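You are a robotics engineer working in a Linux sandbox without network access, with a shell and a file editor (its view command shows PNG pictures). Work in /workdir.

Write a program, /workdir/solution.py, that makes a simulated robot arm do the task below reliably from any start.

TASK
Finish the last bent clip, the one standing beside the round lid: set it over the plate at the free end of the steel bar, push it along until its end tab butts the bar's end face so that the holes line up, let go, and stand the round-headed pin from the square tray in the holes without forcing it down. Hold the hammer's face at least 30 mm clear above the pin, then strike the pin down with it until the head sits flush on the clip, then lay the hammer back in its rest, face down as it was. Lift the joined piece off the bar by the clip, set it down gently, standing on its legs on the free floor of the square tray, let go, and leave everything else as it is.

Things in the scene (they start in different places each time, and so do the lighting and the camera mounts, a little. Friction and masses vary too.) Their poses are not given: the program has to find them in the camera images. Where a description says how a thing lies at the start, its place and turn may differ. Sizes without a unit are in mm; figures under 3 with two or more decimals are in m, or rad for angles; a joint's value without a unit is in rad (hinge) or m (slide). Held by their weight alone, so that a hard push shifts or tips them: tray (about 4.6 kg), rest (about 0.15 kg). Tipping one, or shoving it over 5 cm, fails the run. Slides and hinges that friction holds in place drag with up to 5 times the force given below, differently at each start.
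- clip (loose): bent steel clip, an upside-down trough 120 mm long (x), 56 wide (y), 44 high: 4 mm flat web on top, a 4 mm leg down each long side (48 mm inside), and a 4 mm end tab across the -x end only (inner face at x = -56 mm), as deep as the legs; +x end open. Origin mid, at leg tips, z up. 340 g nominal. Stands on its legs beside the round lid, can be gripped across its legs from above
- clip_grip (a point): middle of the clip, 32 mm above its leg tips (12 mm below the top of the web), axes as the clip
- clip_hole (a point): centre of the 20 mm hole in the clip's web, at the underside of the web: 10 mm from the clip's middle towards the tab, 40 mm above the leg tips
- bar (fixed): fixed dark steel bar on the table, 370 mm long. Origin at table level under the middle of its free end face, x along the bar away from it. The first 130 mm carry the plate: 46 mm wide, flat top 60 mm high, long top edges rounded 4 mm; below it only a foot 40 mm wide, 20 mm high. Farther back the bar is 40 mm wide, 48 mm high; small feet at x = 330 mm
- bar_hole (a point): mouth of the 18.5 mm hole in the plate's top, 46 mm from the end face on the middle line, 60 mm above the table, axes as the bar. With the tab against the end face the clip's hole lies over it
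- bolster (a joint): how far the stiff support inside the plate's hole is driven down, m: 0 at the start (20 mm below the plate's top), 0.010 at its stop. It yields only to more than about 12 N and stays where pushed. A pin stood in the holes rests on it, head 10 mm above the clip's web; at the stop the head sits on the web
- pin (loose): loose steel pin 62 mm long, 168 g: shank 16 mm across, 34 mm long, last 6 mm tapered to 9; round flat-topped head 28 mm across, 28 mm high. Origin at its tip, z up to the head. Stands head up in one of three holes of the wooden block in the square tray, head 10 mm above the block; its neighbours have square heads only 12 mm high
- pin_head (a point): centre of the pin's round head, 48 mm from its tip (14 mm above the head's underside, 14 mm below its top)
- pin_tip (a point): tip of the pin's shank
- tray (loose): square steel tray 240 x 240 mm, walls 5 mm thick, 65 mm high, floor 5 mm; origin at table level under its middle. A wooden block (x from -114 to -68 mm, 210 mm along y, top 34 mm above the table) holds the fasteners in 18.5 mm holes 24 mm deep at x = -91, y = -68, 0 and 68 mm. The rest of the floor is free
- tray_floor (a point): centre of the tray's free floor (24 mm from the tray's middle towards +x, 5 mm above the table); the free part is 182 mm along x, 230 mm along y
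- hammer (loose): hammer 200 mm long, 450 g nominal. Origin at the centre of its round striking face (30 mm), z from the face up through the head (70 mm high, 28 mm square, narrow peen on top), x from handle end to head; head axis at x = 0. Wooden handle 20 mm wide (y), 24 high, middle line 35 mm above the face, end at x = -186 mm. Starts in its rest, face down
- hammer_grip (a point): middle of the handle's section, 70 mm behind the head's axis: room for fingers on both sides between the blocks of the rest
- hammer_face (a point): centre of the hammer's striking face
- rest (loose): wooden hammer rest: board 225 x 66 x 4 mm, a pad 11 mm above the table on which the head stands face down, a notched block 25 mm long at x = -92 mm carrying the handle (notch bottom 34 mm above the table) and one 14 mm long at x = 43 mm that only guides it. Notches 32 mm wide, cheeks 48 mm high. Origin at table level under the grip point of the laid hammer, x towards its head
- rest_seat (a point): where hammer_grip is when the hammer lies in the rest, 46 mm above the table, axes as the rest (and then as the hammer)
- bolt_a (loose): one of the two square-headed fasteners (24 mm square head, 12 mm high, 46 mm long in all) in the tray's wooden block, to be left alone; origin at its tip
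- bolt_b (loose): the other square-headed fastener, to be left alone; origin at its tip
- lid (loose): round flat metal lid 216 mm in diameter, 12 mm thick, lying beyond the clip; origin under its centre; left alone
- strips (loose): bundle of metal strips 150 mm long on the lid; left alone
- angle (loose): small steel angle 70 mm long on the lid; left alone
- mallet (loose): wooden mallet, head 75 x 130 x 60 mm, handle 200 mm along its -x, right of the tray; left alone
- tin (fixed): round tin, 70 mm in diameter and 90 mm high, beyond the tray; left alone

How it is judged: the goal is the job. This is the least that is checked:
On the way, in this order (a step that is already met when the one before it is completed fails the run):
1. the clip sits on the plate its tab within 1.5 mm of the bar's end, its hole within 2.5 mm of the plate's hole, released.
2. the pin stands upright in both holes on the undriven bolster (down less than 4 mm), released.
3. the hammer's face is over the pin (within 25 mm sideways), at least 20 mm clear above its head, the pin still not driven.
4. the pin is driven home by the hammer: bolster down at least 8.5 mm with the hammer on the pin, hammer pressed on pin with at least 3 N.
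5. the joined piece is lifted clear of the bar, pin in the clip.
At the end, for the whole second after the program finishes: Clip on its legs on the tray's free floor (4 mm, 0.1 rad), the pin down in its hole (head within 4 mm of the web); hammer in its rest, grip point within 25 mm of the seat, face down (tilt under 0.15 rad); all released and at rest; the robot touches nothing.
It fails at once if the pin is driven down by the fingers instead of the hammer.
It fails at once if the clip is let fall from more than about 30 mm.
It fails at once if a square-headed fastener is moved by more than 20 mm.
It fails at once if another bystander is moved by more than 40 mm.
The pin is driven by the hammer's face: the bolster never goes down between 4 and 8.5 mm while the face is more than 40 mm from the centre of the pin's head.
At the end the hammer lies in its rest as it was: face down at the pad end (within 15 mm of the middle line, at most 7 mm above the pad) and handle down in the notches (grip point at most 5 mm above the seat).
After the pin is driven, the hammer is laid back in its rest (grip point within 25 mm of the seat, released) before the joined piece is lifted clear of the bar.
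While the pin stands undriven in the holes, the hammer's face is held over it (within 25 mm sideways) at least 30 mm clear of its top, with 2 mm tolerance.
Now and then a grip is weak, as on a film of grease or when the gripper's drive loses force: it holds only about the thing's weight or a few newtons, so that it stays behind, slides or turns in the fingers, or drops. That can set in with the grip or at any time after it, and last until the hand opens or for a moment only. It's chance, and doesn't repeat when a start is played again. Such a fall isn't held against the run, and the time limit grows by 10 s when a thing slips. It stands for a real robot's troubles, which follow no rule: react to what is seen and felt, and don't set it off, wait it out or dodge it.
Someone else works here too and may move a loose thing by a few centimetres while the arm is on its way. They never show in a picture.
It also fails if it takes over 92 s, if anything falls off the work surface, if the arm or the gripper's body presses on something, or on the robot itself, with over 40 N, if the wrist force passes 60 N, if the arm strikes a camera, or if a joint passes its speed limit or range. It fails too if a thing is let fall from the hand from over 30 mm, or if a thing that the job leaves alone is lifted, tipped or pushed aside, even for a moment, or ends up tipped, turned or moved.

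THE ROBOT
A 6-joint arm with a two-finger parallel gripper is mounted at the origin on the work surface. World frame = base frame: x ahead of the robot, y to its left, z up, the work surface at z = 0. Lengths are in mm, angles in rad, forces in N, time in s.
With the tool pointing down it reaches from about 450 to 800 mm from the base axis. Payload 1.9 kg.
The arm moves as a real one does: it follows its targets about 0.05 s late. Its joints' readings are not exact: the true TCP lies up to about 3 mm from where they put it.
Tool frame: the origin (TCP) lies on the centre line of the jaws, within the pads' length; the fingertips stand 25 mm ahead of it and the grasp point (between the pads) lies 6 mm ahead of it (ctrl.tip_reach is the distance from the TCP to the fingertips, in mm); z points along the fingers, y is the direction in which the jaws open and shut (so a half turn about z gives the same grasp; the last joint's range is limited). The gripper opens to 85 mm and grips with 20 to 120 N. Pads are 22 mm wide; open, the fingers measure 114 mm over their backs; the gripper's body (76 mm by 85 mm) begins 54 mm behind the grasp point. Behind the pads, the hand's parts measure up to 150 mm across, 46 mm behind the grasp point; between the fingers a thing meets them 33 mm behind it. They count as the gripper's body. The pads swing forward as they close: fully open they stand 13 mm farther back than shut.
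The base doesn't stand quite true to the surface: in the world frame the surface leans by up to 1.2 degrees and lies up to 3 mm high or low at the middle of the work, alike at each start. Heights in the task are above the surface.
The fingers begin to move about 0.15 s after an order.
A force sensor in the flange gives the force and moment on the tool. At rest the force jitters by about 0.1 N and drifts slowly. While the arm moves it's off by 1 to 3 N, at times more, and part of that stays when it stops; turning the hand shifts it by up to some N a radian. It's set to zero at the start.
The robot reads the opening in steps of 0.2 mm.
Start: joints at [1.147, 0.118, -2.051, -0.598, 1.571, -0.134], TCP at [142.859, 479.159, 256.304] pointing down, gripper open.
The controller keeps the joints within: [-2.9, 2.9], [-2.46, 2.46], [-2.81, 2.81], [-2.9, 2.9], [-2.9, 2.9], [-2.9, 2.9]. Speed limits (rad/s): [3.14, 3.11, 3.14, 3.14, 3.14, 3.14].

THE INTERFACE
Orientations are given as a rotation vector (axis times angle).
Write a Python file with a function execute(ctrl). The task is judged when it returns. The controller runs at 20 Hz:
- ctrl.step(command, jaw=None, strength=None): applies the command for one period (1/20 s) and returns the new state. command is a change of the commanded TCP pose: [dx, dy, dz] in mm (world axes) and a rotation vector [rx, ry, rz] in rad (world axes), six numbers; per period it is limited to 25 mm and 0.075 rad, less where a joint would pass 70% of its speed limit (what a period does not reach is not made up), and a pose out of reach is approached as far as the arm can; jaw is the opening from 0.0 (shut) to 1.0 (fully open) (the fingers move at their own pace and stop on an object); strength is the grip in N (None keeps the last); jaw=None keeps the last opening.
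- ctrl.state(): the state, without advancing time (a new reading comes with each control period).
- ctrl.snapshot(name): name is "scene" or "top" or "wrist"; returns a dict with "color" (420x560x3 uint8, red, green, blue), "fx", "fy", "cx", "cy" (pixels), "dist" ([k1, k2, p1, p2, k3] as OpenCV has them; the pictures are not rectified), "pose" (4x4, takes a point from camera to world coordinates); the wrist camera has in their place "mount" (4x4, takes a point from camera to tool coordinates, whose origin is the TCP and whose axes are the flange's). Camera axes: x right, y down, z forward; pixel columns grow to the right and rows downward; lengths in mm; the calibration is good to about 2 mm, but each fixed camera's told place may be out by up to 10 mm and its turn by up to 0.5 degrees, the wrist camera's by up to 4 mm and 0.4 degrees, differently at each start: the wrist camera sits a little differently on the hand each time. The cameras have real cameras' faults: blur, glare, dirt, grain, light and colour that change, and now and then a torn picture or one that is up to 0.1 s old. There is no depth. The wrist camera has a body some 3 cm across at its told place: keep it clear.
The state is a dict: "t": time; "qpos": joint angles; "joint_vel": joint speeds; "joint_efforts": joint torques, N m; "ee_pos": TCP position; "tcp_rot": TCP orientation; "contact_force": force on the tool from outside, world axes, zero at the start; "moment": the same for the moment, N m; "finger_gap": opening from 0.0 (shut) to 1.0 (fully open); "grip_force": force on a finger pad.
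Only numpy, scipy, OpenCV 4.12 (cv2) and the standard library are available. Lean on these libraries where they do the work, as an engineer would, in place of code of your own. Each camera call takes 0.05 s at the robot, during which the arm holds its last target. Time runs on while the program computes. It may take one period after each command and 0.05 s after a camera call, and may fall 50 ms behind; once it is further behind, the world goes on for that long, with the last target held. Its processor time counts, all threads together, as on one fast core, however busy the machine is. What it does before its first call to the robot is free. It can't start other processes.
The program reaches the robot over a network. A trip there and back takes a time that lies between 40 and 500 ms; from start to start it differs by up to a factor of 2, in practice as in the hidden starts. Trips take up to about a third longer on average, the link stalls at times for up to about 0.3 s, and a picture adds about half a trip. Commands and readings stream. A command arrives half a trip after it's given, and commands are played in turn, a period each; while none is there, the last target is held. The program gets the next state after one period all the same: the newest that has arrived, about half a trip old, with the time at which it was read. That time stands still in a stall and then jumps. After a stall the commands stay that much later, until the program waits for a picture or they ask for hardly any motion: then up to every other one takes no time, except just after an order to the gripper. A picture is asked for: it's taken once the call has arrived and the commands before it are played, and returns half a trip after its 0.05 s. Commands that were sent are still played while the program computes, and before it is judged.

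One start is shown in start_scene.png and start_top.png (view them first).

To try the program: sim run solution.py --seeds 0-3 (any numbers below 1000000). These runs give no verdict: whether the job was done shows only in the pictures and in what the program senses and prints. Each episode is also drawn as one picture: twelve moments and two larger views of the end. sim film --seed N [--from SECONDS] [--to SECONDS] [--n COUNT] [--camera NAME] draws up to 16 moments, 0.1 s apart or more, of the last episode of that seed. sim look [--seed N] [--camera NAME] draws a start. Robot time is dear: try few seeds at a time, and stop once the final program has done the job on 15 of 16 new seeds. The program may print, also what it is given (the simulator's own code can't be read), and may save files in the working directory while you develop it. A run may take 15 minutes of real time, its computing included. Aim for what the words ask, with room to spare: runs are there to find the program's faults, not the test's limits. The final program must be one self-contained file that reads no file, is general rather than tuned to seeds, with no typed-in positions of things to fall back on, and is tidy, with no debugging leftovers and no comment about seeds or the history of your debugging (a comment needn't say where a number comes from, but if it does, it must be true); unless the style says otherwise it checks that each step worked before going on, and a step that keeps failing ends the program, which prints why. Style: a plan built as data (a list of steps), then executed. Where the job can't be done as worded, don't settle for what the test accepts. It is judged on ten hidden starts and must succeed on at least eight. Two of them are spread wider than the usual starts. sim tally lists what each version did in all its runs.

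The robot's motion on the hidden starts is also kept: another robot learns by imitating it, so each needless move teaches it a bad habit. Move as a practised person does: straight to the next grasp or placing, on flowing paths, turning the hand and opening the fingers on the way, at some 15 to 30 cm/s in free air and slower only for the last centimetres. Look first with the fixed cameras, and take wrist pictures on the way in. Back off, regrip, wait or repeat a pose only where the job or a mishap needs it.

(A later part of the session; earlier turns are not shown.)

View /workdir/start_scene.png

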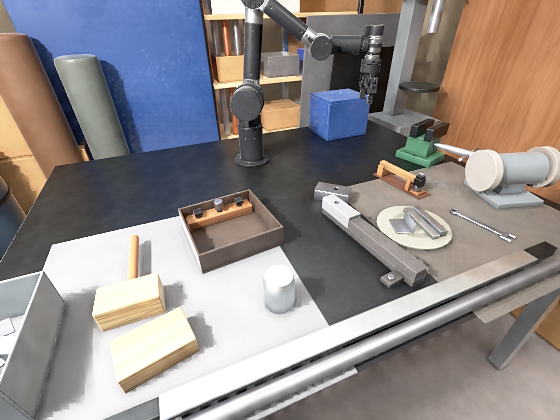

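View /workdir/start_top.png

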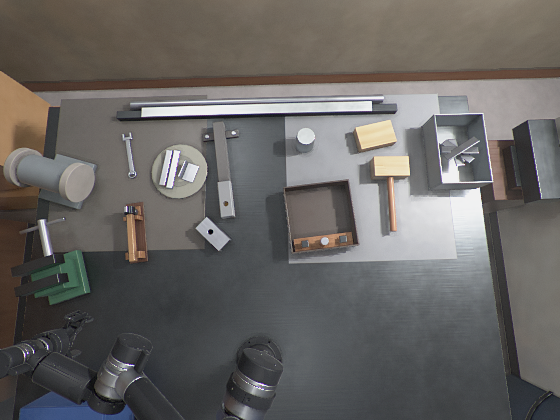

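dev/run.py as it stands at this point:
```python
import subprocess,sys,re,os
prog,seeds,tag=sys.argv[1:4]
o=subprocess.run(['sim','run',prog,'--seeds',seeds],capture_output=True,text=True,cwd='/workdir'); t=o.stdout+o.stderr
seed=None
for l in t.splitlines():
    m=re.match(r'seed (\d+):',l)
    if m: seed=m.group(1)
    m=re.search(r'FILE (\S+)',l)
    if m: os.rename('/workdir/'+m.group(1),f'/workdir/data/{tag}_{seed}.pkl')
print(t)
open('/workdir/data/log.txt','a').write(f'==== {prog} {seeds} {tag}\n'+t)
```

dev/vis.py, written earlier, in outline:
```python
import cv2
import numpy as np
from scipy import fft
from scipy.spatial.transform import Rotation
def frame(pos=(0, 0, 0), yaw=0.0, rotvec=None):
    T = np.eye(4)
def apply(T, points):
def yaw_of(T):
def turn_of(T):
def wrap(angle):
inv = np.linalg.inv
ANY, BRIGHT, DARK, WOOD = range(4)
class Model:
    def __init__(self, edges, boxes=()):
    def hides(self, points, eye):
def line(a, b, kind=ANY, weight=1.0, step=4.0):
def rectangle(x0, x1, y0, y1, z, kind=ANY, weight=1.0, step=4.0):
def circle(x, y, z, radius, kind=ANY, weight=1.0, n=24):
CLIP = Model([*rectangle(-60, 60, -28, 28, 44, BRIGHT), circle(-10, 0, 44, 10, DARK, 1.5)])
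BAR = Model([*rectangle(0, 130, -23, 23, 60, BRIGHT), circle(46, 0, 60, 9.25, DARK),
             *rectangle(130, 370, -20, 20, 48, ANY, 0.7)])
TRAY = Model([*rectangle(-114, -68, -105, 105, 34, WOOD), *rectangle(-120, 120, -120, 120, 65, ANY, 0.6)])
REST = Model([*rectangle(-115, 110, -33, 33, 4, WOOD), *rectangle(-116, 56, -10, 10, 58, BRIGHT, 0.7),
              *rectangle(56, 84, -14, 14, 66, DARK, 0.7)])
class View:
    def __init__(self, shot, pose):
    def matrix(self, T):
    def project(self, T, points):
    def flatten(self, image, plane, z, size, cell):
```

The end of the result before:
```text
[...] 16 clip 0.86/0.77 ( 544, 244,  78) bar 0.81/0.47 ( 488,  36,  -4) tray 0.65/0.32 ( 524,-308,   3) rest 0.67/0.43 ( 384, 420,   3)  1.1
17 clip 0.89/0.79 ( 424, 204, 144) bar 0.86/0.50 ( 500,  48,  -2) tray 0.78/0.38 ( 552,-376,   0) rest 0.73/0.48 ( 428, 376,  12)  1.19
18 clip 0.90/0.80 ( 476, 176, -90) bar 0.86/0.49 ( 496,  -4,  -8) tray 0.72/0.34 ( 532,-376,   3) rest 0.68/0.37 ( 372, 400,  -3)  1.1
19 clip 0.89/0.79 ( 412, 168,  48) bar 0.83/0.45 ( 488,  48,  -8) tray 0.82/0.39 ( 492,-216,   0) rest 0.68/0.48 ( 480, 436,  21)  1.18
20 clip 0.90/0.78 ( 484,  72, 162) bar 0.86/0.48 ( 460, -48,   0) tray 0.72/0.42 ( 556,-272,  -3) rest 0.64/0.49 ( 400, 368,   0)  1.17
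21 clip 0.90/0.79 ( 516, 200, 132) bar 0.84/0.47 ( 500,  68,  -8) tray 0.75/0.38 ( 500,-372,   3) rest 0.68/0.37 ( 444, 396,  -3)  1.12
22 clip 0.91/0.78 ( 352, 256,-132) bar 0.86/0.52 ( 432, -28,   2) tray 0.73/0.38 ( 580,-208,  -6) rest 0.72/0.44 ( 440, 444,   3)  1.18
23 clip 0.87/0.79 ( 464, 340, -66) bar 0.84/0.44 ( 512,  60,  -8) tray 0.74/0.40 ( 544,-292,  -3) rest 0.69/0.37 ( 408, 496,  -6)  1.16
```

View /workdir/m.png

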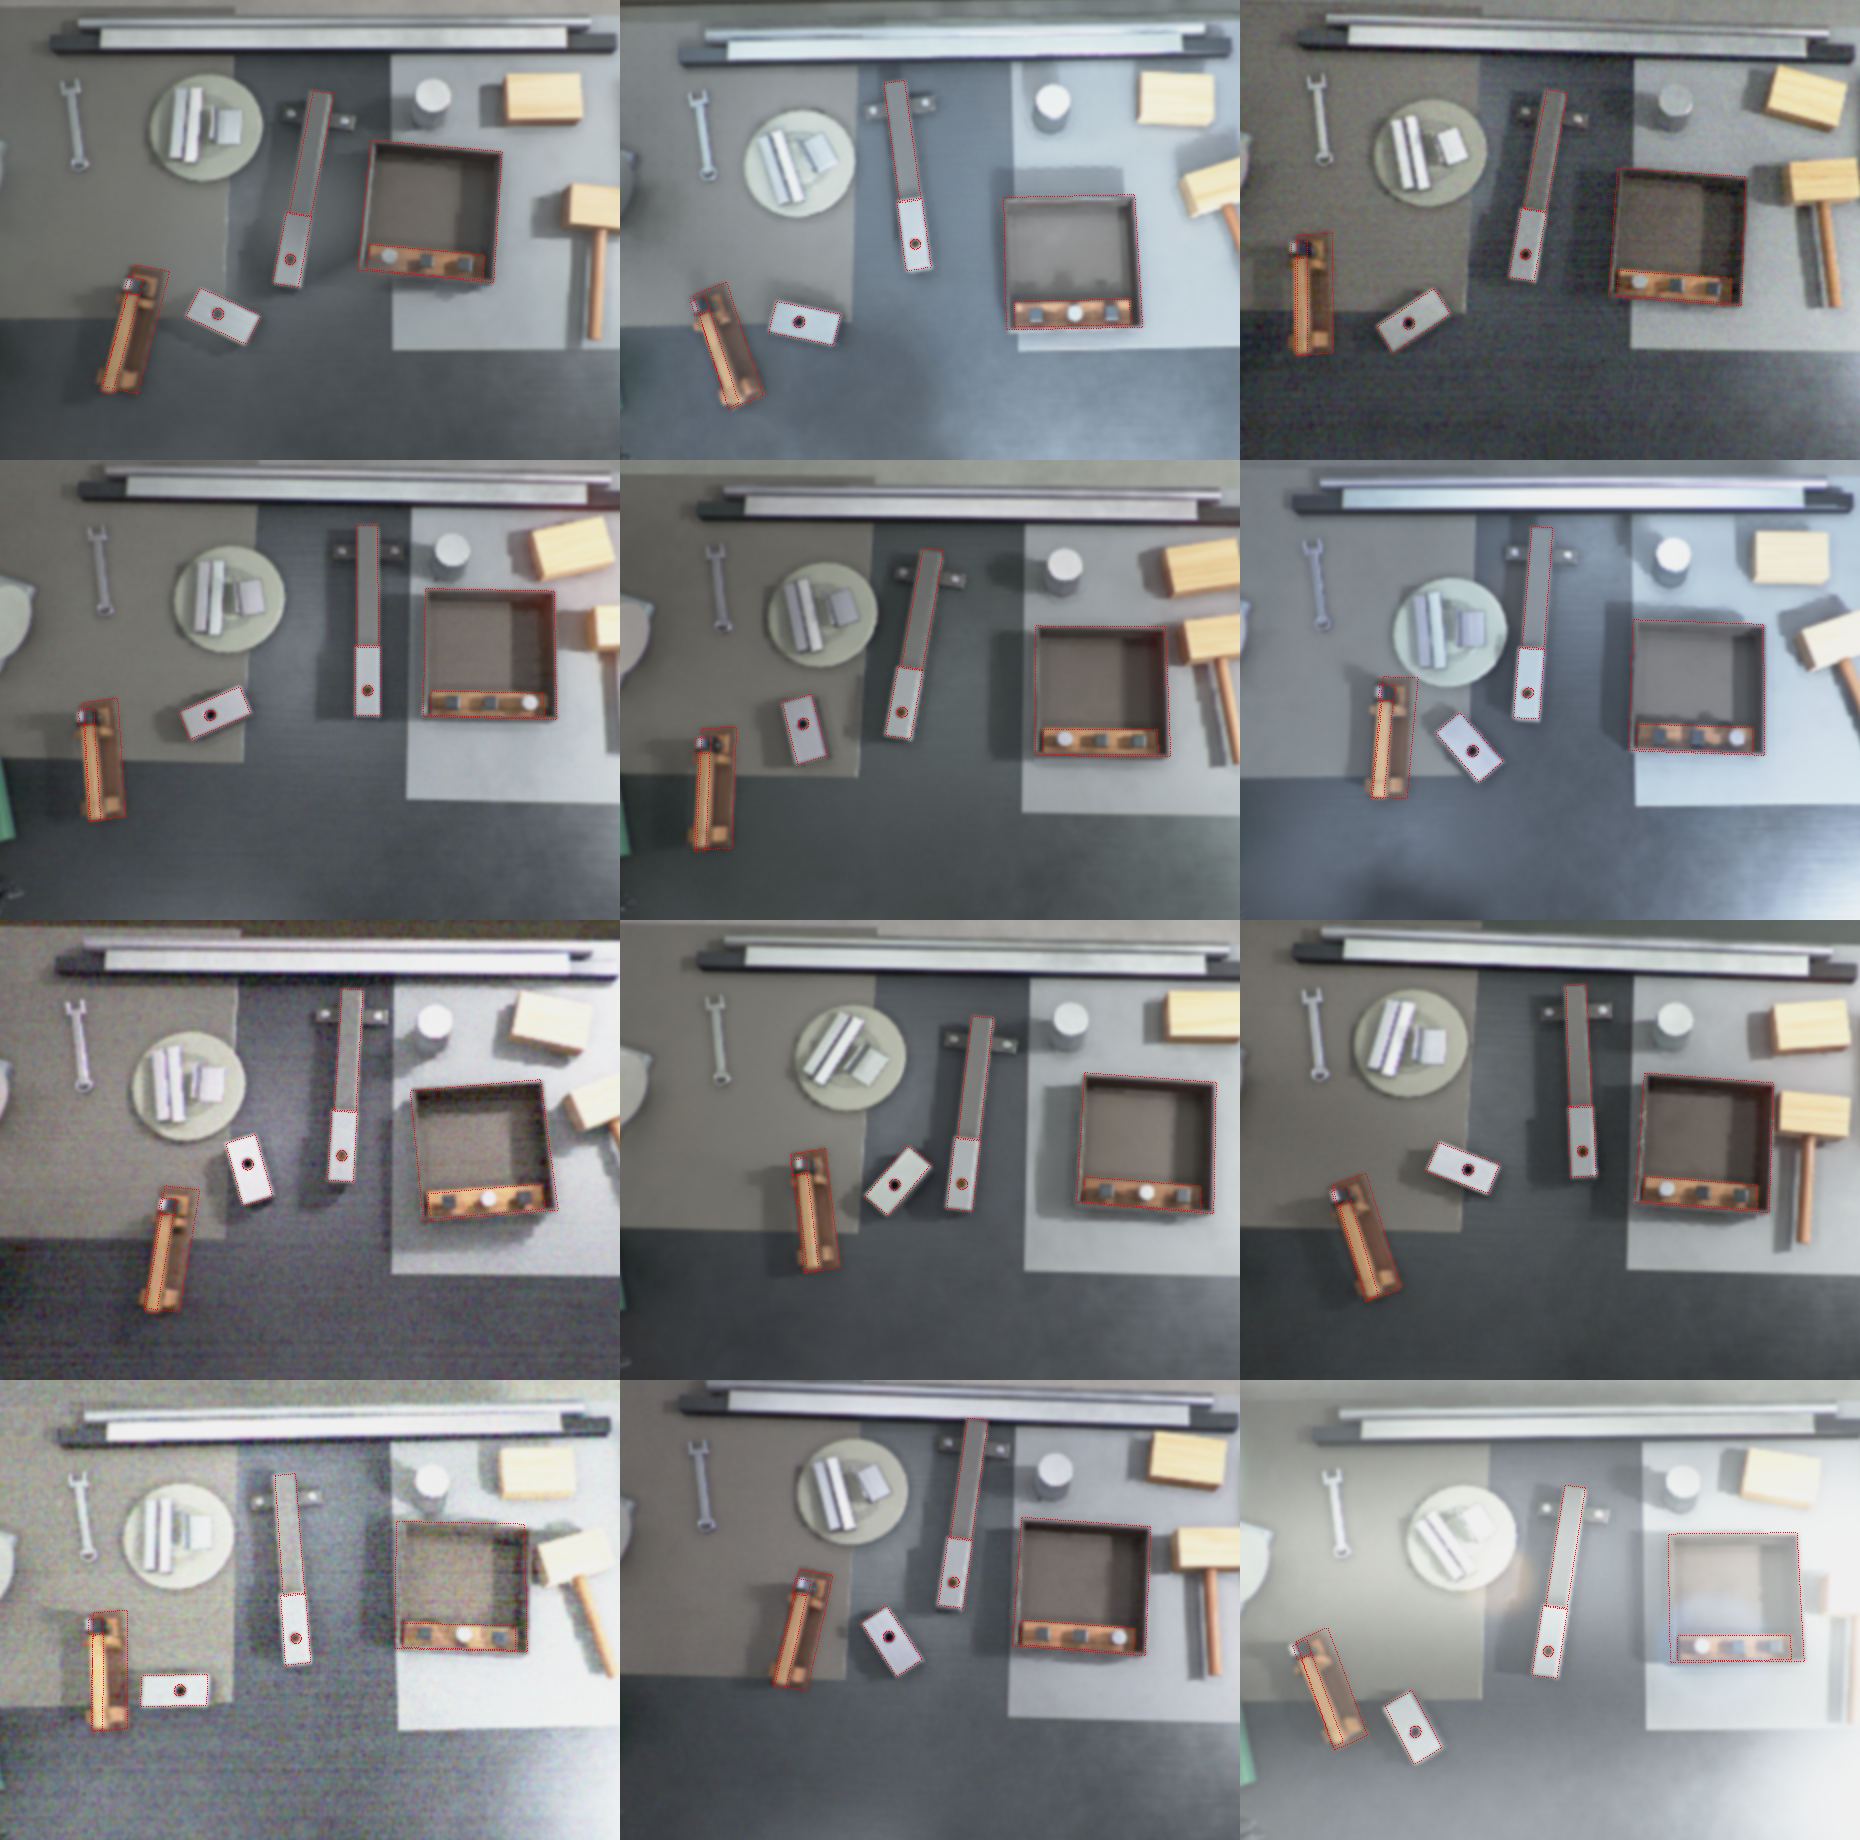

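```bash
cd /workdir; cat > dev/rec.py <<'E'

# ---- dev recorder
import pickle as _pk, time as _tm, traceback as _tb
class _Rec:
    def __init__(s,c): s.c=c; s.log=[]; s.snaps=[]; s.tip_reach=c.tip_reach; s.notes=[]
    def state(s): return s.c.state()
    def step(s,cmd,jaw=None,strength=None):
        st=s.c.step(cmd,jaw=jaw,strength=strength); s.log.append((np.array(cmd),jaw,strength,st)); return st
    def snapshot(s,n):
        p=s.c.snapshot(n); s.snaps.append((n,p,s.c.state(),len(s.log))); return p
_exec=execute
def execute(ctrl):
    r=_Rec(ctrl)
    try: _exec(r)
    except Exception: print(_tb.format_exc())
    f='data/tmp_%d.pkl'%(_tm.time()*1e6)
    _pk.dump({'log':r.log,'snaps':r.snaps,'notes':r.notes},open(f,'wb')); print('FILE',f)
E
cat > dev/survey.py <<'E'

DOWN=np.diag([1.,-1,-1,1])
class Arm:
    def __init__(s,c):
        s.c=c; s.st=c.state(); s.T=s.tcp(); s.p=np.r_[s.T[:3,3],yaw_of(s.T)]; s.jaw=None; s.strength=None
    def tcp(s): return frame(s.st['ee_pos'],rotvec=s.st['tcp_rot'])
    def send(s,p):
        T=frame(p[:3],p[3])@DOWN
        s.st=s.c.step(np.r_[T[:3,3]-s.T[:3,3],turn_of(T@inv(s.T))],jaw=s.jaw,strength=s.strength); s.T=T; s.p=np.array(p)
    def move(s,*pts,v=250):
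        path=[s.p]
        for p in pts:
            p=np.array(p,float); d=p-path[-1]
            n=int(np.ceil(max(np.linalg.norm(d[:3])/v,abs(d[3])/1.3,.05)/.05)); a=path[-1]
            path+=[a+d*(i+1)/n for i in range(n)]
        k=np.convolve(np.ones(5)/5,np.ones(3)/3); P=np.array([path[0]]*5+path+[path[-1]]*6)
        for p in np.array([np.convolve(P[:,i],k,'valid') for i in range(4)]).T: s.send(p)
    def wait(s,n):
        for i in range(n): s.send(s.p)
    def look(s):
        s.wait(4); s.c.snapshot('wrist')
def execute(c):
    a=Arm(c); c.snapshot('wrist'); sn=c.snapshot('top'); v=View(sn,sn['pose']); O={}
    for n,m,yaws in [('clip',CLIP,np.radians(np.arange(-180,180,6))),('bar',BAR,np.radians(np.arange(-30,31,2))),('tray',TRAY,np.radians(np.arange(-30,31,3))),('rest',REST,np.radians(np.arange(-45,46,3)))]:
        O[n]=search(v,m,frame((600,0,0)),(300,650),yaws,4)[0][1]
    c.notes.append(O)
    def at(n,x,y,z,dy=0): return np.r_[apply(O[n],(x,y,z)),yaw_of(O[n])+dy]
    a.move(at('rest',0,0,150)); a.look()
    a.move(at('rest',15,0,110)); a.look()
    a.move(at('rest',0,0,150),at('clip',0,0,130)); a.look()
    a.move(at('clip',0,0,95)); a.look()
    a.move(at('clip',0,0,130),at('bar',-60,0,140)); a.look()
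    a.move(at('bar',46,0,140)); a.look()
    a.move(at('tray',-91,0,160)); a.look()
    a.jaw=0.55
    a.move(at('tray',-91,68,130)); a.look()
    a.jaw=0
    a.move(at('bar',90,0,140)); a.look()
    a.move(at('bar',90,0,100)); a.wait(4)
    f0=a.st['contact_force'].copy()
    for i in range(100):
        a.send(a.p-[0,0,.4,0])
        if a.st['contact_force'][2]-f0[2]>6: break
    a.wait(10); a.move(a.p+[0,0,20,0])
E
cat dev/vis.py dev/survey.py dev/rec.py > dev/_s.py; python3 dev/run.py dev/_s.py 1-2 v; python3 dev/run.py dev/_s.py 19 v
```

```text
seed 1: ran (19.47 s, 0.57 s of it while the program computed)
  peaks (forces smoothed over 0.04 s; joint_speed as a share of its limit): {'wrist_N': 36.26, 'joint_speed': 0.52}
  printed:
    FILE data/tmp_1799214767826238.pkl
seed 2: ran (17.82 s, 0.5 s of it while the program computed)
  peaks (forces smoothed over 0.04 s; joint_speed as a share of its limit): {'wrist_N': 33.96, 'joint_speed': 0.53}; upsets: ['clip was moved 19 mm at 4.3 s']
  printed:
    FILE data/tmp_1799214765395221.pkl
seed 1 drawn, picture: /workdir/pics/film_28_1.png
seed 2 drawn, picture: /workdir/pics/film_28_2.png
2 run

seed 19: stopped at 16.94 s: the force at the wrist passed 60 N (16.94 s, 0.51 s of it while the program computed)
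  peaks (forces smoothed over 0.04 s; joint_speed as a share of its limit): {'wrist_N': 60.78, 'joint_speed': 0.29}
seed 19 drawn, picture: /workdir/pics/film_29_19.png
1 run
```

```bash
cd /workdir; cat > dev/t2.py <<'E'
import sys,pickle; sys.path.insert(0,'dev')
from vis import *
np.set_printoptions(precision=2,suppress=True,linewidth=200)
for sd in (1,2):
    D=pickle.load(open(f'data/v_{sd}.pkl','rb')); L=D['log']
    c=D['snaps'][0][2]['ee_pos']+np.cumsum([l[0][:3] for l in L],0)
    for n,p,s,i in D['snaps'][2:]: print('snap',s['t'],c[i-1],s['ee_pos']-c[i-1],L[i-1][3]['ee_pos']-c[i-1],s['contact_force'],s['qpos'],s['finger_gap'])
    for i in range(len(L)-32,len(L)): s=L[i][3]; print(round(s['t'],3),c[i],s['ee_pos'],s['contact_force'],s['moment'])
    cv2.imwrite(f'm{sd}.png',np.vstack([np.hstack([p[1]['color'][...,::-1] for p in D['snaps'][2+k*3:5+k*3]]) for k in range(3)]))
E
python3 dev/t2.py
```

View /workdir/m1.png

View /workdir/m2.png

View /workdir/pics/film_29_19.png

```text
snap 2.45 [348.   440.   149.99] [-0.12 -0.38  0.  ] [-0.42 -0.68 -0.38] [-6.02 -0.15 -0.33] [ 0.78  0.49 -2.   -0.92  1.57  0.42] 0.9989929742388759
snap 3.2917 [362.   445.38 109.99] [-0.32  0.32 -0.47] [-0.65  0.43 -0.91] [-5.5  -0.15  0.02] [ 0.77  0.61 -1.98 -1.02  1.57  0.41] 0.9989929742388759
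snap 5.85 [380.   288.   129.99] [0.83 0.33 1.54] [1.27 0.58 1.87] [-8.93 11.12  0.24] [ 0.51  0.39 -2.31 -1.14  1.57  2.29] 0.9989929742388759
snap 6.65 [380.   288.    94.99] [-0.16 -0.22 -0.32] [-0.16 -0.23 -0.36] [-8.55 11.44  0.39] [ 0.51  0.52 -2.34 -1.29  1.57  2.29] 0.9989929742388759
snap 8.9583 [412.58  71.65 139.99] [0.61 0.3  1.45] [1.25 0.3  2.01] [-7.94  0.14  0.08] [ 0.01  0.26 -2.5  -1.2   1.57 -0.13] 0.9989929742388759
snap 10.0417 [517.55  86.4  139.99] [-0.1  -0.54  0.44] [ 0.05 -1.6   0.43] [-7.64 -0.97 -0.17] [ 0.04  0.45 -2.14 -1.02  1.57 -0.1 ] 0.9989929742388759
snap 11.95 [ 389.   -196.    159.99] [-0.38  0.99 -0.2 ] [-0.72  1.22 -0.56] [-8.09 -0.16 -0.36] [-0.62  0.21 -2.42 -1.07  1.57 -0.62] 0.9989929742388759
snap 12.9 [ 389.   -128.    129.99] [ 0.63 -0.35  1.44] [ 0.5  -0.28  1.28] [-8.11  0.92  0.46] [-0.48  0.29 -2.54 -1.27  1.57 -0.48] 0.5492388758782201
snap 14.7083 [561.12  92.53 139.99] [-0.6   1.29 -0.49] [-0.39  1.3  -0.27] [-7.31  0.1  -0.43] [ 0.05  0.53 -1.98 -0.94  1.57 -0.09] 0.0
16.558 [561.12  92.53  90.79] [561.22  92.67  92.36] [-7.58 -0.25 -0.17] [-0.01  0.03 -0.01]
16.6 [561.12  92.53  90.39] [561.23  92.67  92.02] [-7.61 -0.1   0.41] [-0.01  0.03 -0.02]
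16.658 [561.12  92.53  89.99] [561.22  92.65  91.55] [-7.68  0.17  0.57] [-0.01  0.04 -0.02]
16.708 [561.12  92.53  89.59] [561.23  92.65  91.16] [-7.79 -0.1   0.5 ] [-0.01  0.02 -0.02]
16.758 [561.12  92.53  89.19] [561.23  92.66  90.75] [-7.71 -0.31  0.55] [-0.01  0.03 -0.02]
16.808 [561.12  92.53  88.79] [561.23  92.65  90.36] [-7.95 -0.17  0.64] [-0.01  0.03 -0.03]
16.858 [561.12  92.53  88.39] [561.21  92.67  89.94] [-7.64  0.11  0.36] [ 0.    0.03 -0.  ]
16.908 [561.12  92.53  87.99] [561.23  92.66  89.55] [-7.58 -0.39  0.04] [-0.02  0.04 -0.04]
16.95 [561.12  92.53  87.59] [561.22  92.66  89.22] [-8.06 -0.4   0.5 ] [-0.01  0.05 -0.02]
17.008 [561.12  92.53  87.19] [561.22  92.66  88.73] [-7.83 -0.41  0.45] [-0.01  0.04 -0.02]
17.058 [561.12  92.53  86.79] [561.22  92.66  88.35] [-7.72 -0.53  0.83] [-0.    0.04 -0.03]
17.108 [561.12  92.53  86.39] [561.22  92.67  87.94] [-7.7  -0.25  0.66] [-0.01  0.03 -0.01]
17.158 [561.12  92.53  85.99] [561.23  92.67  87.55] [-7.7   0.14  1.43] [ 0.01  0.05 -0.02]
17.208 [561.12  92.53  85.59] [561.3   92.67  87.46] [-23.92  -0.84  19.02] [-0.25  3.15  0.01]
17.258 [561.12  92.53  85.59] [561.28  92.67  87.45] [-24.5   -1.54  19.62] [-0.27  3.27  0.01]
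17.3 [561.12  92.53  85.59] [561.28  92.67  87.42] [-29.91  -1.64  25.61] [-0.38  4.3   0.02]
17.358 [561.12  92.53  85.59] [561.28  92.67  87.42] [-31.59  -2.16  28.75] [-0.42  4.76  0.01]
17.408 [561.12  92.53  85.59] [561.28  92.67  87.43] [-31.32  -1.94  27.5 ] [-0.4   4.65  0.01]
17.442 [561.12  92.53  85.59] [561.28  92.67  87.42] [-31.09  -2.07  27.87] [-0.4   4.64  0.02]
17.5 [561.12  92.53  85.59] [561.28  92.66  87.4 ] [-31.05  -2.    27.68] [-0.39  4.64  0.  ]
17.517 [561.12  92.53  85.59] [561.28  92.67  87.43] [-30.98  -2.14  27.76] [-0.39  4.64  0.01]
17.608 [561.12  92.53  85.59] [561.28  92.67  87.42] [-31.38  -1.91  27.86] [-0.39  4.64  0.  ]
17.658 [561.12  92.53  85.59] [561.29  92.66  87.42] [-31.27  -2.11  27.57] [-0.39  4.64  0.  ]
17.708 [561.12  92.53  85.59] [561.29  92.67  87.43] [-31.22  -2.14  27.7 ] [-0.4   4.64  0.01]
17.758 [561.12  92.53  86.26] [561.28  92.67  87.41] [-31.02  -1.96  27.77] [-0.4   4.64  0.01]
17.808 [561.12  92.53  88.26] [561.28  92.66  87.42] [-31.09  -2.07  28.06] [-0.4   4.65  0.01]
17.858 [561.12  92.53  91.59] [561.28  92.67  87.42] [-30.7   -1.85  27.08] [-0.39  4.59  0.02]
17.9 [561.12  92.53  95.59] [561.2   92.64  87.57] [-6.67  0.16  0.36] [-0.01 -0.03 -0.01]
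17.95 [561.12  92.53  99.59] [560.34  92.61  88.23] [-7.59  0.07 -0.78] [-0.02  0.04 -0.01]
18.008 [561.12  92.53 102.93] [559.18  92.55  91.08] [-7.54  0.07 -0.93] [-0.02  0.05 -0.01]
18.05 [561.12  92.53 104.93] [558.76  92.55  94.49] [-7.09  0.01 -0.78] [-0.01  0.07 -0.02]
18.092 [561.12  92.53 105.59] [559.04  92.54  98.58] [-6.62 -0.62 -0.1 ] [-0.01  0.05 -0.02]
snap 2.7583 [436.01 483.99 149.99] [-0.15 -0.05  0.09] [0.03 0.09 0.34] [-2.15 -1.53 -0.45] [ 0.73  0.66 -1.65 -0.74  1.57  0.63] 0.9989929742388759
snap 3.6 [450.93 485.56 109.99] [-0.43  0.1  -1.18] [-0.51  0.03 -1.66] [-1.73 -1.94  0.84] [ 0.72  0.77 -1.62 -0.82  1.57  0.62] 0.9989929742388759
snap 5.3 [384.01 283.99 129.99] [0.5  0.5  1.05] [0.8  1.28 1.22] [-4.53 -0.07  0.25] [ 0.5   0.4  -2.31 -1.14  1.57  1.44] 0.9989929742388759
snap 6.1083 [384.01 283.99  94.99] [0.01 0.24 0.03] [-0.03  0.22 -0.08] [-4.68 -0.06  0.38] [ 0.5   0.53 -2.34 -1.29  1.57  1.44] 0.9989929742388759
snap 7.6583 [400.59 100.34 139.99] [ 0.58 -0.8   1.22] [ 0.4  -0.84  1.01] [-2.71 -0.98 -0.13] [ 0.08  0.25 -2.52 -1.2   1.57  0.22] 0.9989929742388759
snap 8.75 [505.56  85.59 139.99] [-0.2   0.82  0.34] [-0.08  1.39  0.58] [-2.98 -2.08 -0.58] [ 0.04  0.43 -2.19 -1.04  1.57  0.18] 0.9989929742388759
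snap 10.5583 [ 453.13 -187.24  159.99] [-0.38  0.25  1.04] [-0.59  0.43  1.01] [-2.74 -1.61 -0.09] [-0.53  0.32 -2.24 -1.    1.57 -0.48] 0.9989929742388759
snap 11.5083 [ 456.69 -119.34  129.99] [0.43 0.42 0.18] [0.33 0.48 0.06] [-3.19 -2.16  0.7 ] [-0.4   0.39 -2.33 -1.15  1.57 -0.35] 0.5492388758782201
snap 13.05 [549.13  79.47 139.99] [-0.43  0.76  0.69] [-0.25  0.79  0.89] [-3.11 -1.54 -0.1 ] [ 0.02  0.5  -2.04 -0.96  1.57  0.16] 0.0
14.883 [549.13  79.47  90.79] [549.23  79.67  92.36] [-3.01 -1.43 -0.26] [ 0.02 -0.02 -0.04]
14.95 [549.13  79.47  90.39] [549.22  79.67  91.81] [-2.86 -1.28 -0.03] [ 0.01 -0.02 -0.04]
15.0 [549.13  79.47  89.99] [549.22  79.66  91.42] [-2.96 -0.95  0.13] [ 0.   -0.03 -0.04]
15.05 [549.13  79.47  89.59] [549.23  79.65  91.01] [-2.92 -0.91  0.2 ] [ 0.   -0.02 -0.04]
15.092 [549.13  79.47  89.19] [549.24  79.66  90.7 ] [-3.91 -0.76  0.17] [-0.01 -0.03 -0.04]
15.15 [549.13  79.47  88.79] [549.23  79.66  90.22] [-3.66 -1.    0.51] [ 0.01 -0.03 -0.04]
15.2 [549.13  79.47  88.39] [549.23  79.65  89.81] [-3.53 -1.02  0.11] [ 0.   -0.03 -0.05]
15.25 [549.13  79.47  87.99] [549.24  79.66  89.41] [-3.23 -1.25 -0.08] [ 0.   -0.02 -0.05]
15.292 [549.13  79.47  87.59] [549.22  79.66  89.07] [-3.36 -1.45  0.34] [ 0.   -0.03 -0.05]
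15.35 [549.13  79.47  87.19] [549.23  79.65  88.61] [-3.41 -0.98 -0.12] [-0.01 -0.02 -0.03]
15.4 [549.13  79.47  86.79] [549.23  79.65  88.22] [-2.76 -1.21  0.78] [-0.   -0.03 -0.04]
15.442 [549.13  79.47  86.39] [549.23  79.66  87.88] [-2.56 -1.01  0.79] [-0.01 -0.02 -0.04]
15.5 [549.13  79.47  85.99] [549.23  79.66  87.41] [-3.6  -0.65  2.76] [ 0.    0.03 -0.05]
15.55 [549.13  79.47  85.59] [549.31  79.67  87.33] [-18.86  -1.37  19.64] [-0.09  3.07 -0.04]
15.592 [549.13  79.47  85.59] [549.3   79.68  87.33] [-19.66  -1.49  20.34] [-0.11  3.17 -0.04]
15.65 [549.13  79.47  85.59] [549.31  79.68  87.3 ] [-25.97  -1.21  27.59] [-0.07  4.44 -0.03]
15.7 [549.13  79.47  85.59] [549.29  79.67  87.3 ] [-24.86  -0.98  27.25] [ 0.02  4.26 -0.04]
15.733 [549.13  79.47  85.59] [549.3   79.68  87.3 ] [-24.84  -1.09  27.24] [ 0.03  4.23 -0.03]
15.8 [549.13  79.47  85.59] [549.31  79.67  87.32] [-24.82  -0.92  26.96] [ 0.01  4.24 -0.02]
15.85 [549.13  79.47  85.59] [549.3   79.67  87.3 ] [-25.13  -1.07  27.  ] [ 0.01  4.23 -0.04]
15.9 [549.13  79.47  85.59] [549.31  79.67  87.31] [-24.84  -0.78  26.69] [ 0.03  4.23 -0.02]
15.942 [549.13  79.47  85.59] [549.3   79.67  87.31] [-25.    -0.88  26.97] [ 0.01  4.23 -0.03]
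16.0 [549.13  79.47  85.59] [549.3   79.68  87.31] [-25.18  -0.84  26.58] [ 0.02  4.23 -0.03]
16.042 [549.13  79.47  85.59] [549.3   79.68  87.3 ] [-25.17  -0.97  26.82] [ 0.02  4.23 -0.04]
16.1 [549.13  79.47  86.26] [549.31  79.68  87.3 ] [-24.97  -0.94  26.91] [ 0.02  4.23 -0.03]
16.133 [549.13  79.47  88.26] [549.3   79.67  87.3 ] [-24.84  -1.04  26.82] [ 0.02  4.23 -0.03]
16.192 [549.13  79.47  91.59] [549.3   79.69  87.3 ] [-24.83  -0.81  26.99] [ 0.01  4.23 -0.03]
16.25 [549.13  79.47  95.59] [549.19  79.59  87.47] [-3.07 -1.74  0.36] [-0.05 -0.03 -0.03]
16.3 [549.13  79.47  99.59] [548.29  79.6   88.19] [-2.48 -1.31 -0.19] [-0.02 -0.02 -0.04]
16.35 [549.13  79.47 102.92] [547.25  79.58  90.57] [-2.22 -1.49 -0.39] [ 0.   -0.02 -0.04]
16.4 [549.13  79.47 104.92] [546.72  79.57  94.65] [-2.46 -1.86 -1.1 ] [ 0.01 -0.01 -0.04]
16.45 [549.13  79.47 105.59] [547.18  79.6   99.62] [-2.95 -1.32 -0.43] [ 0.01 -0.01 -0.03]
```

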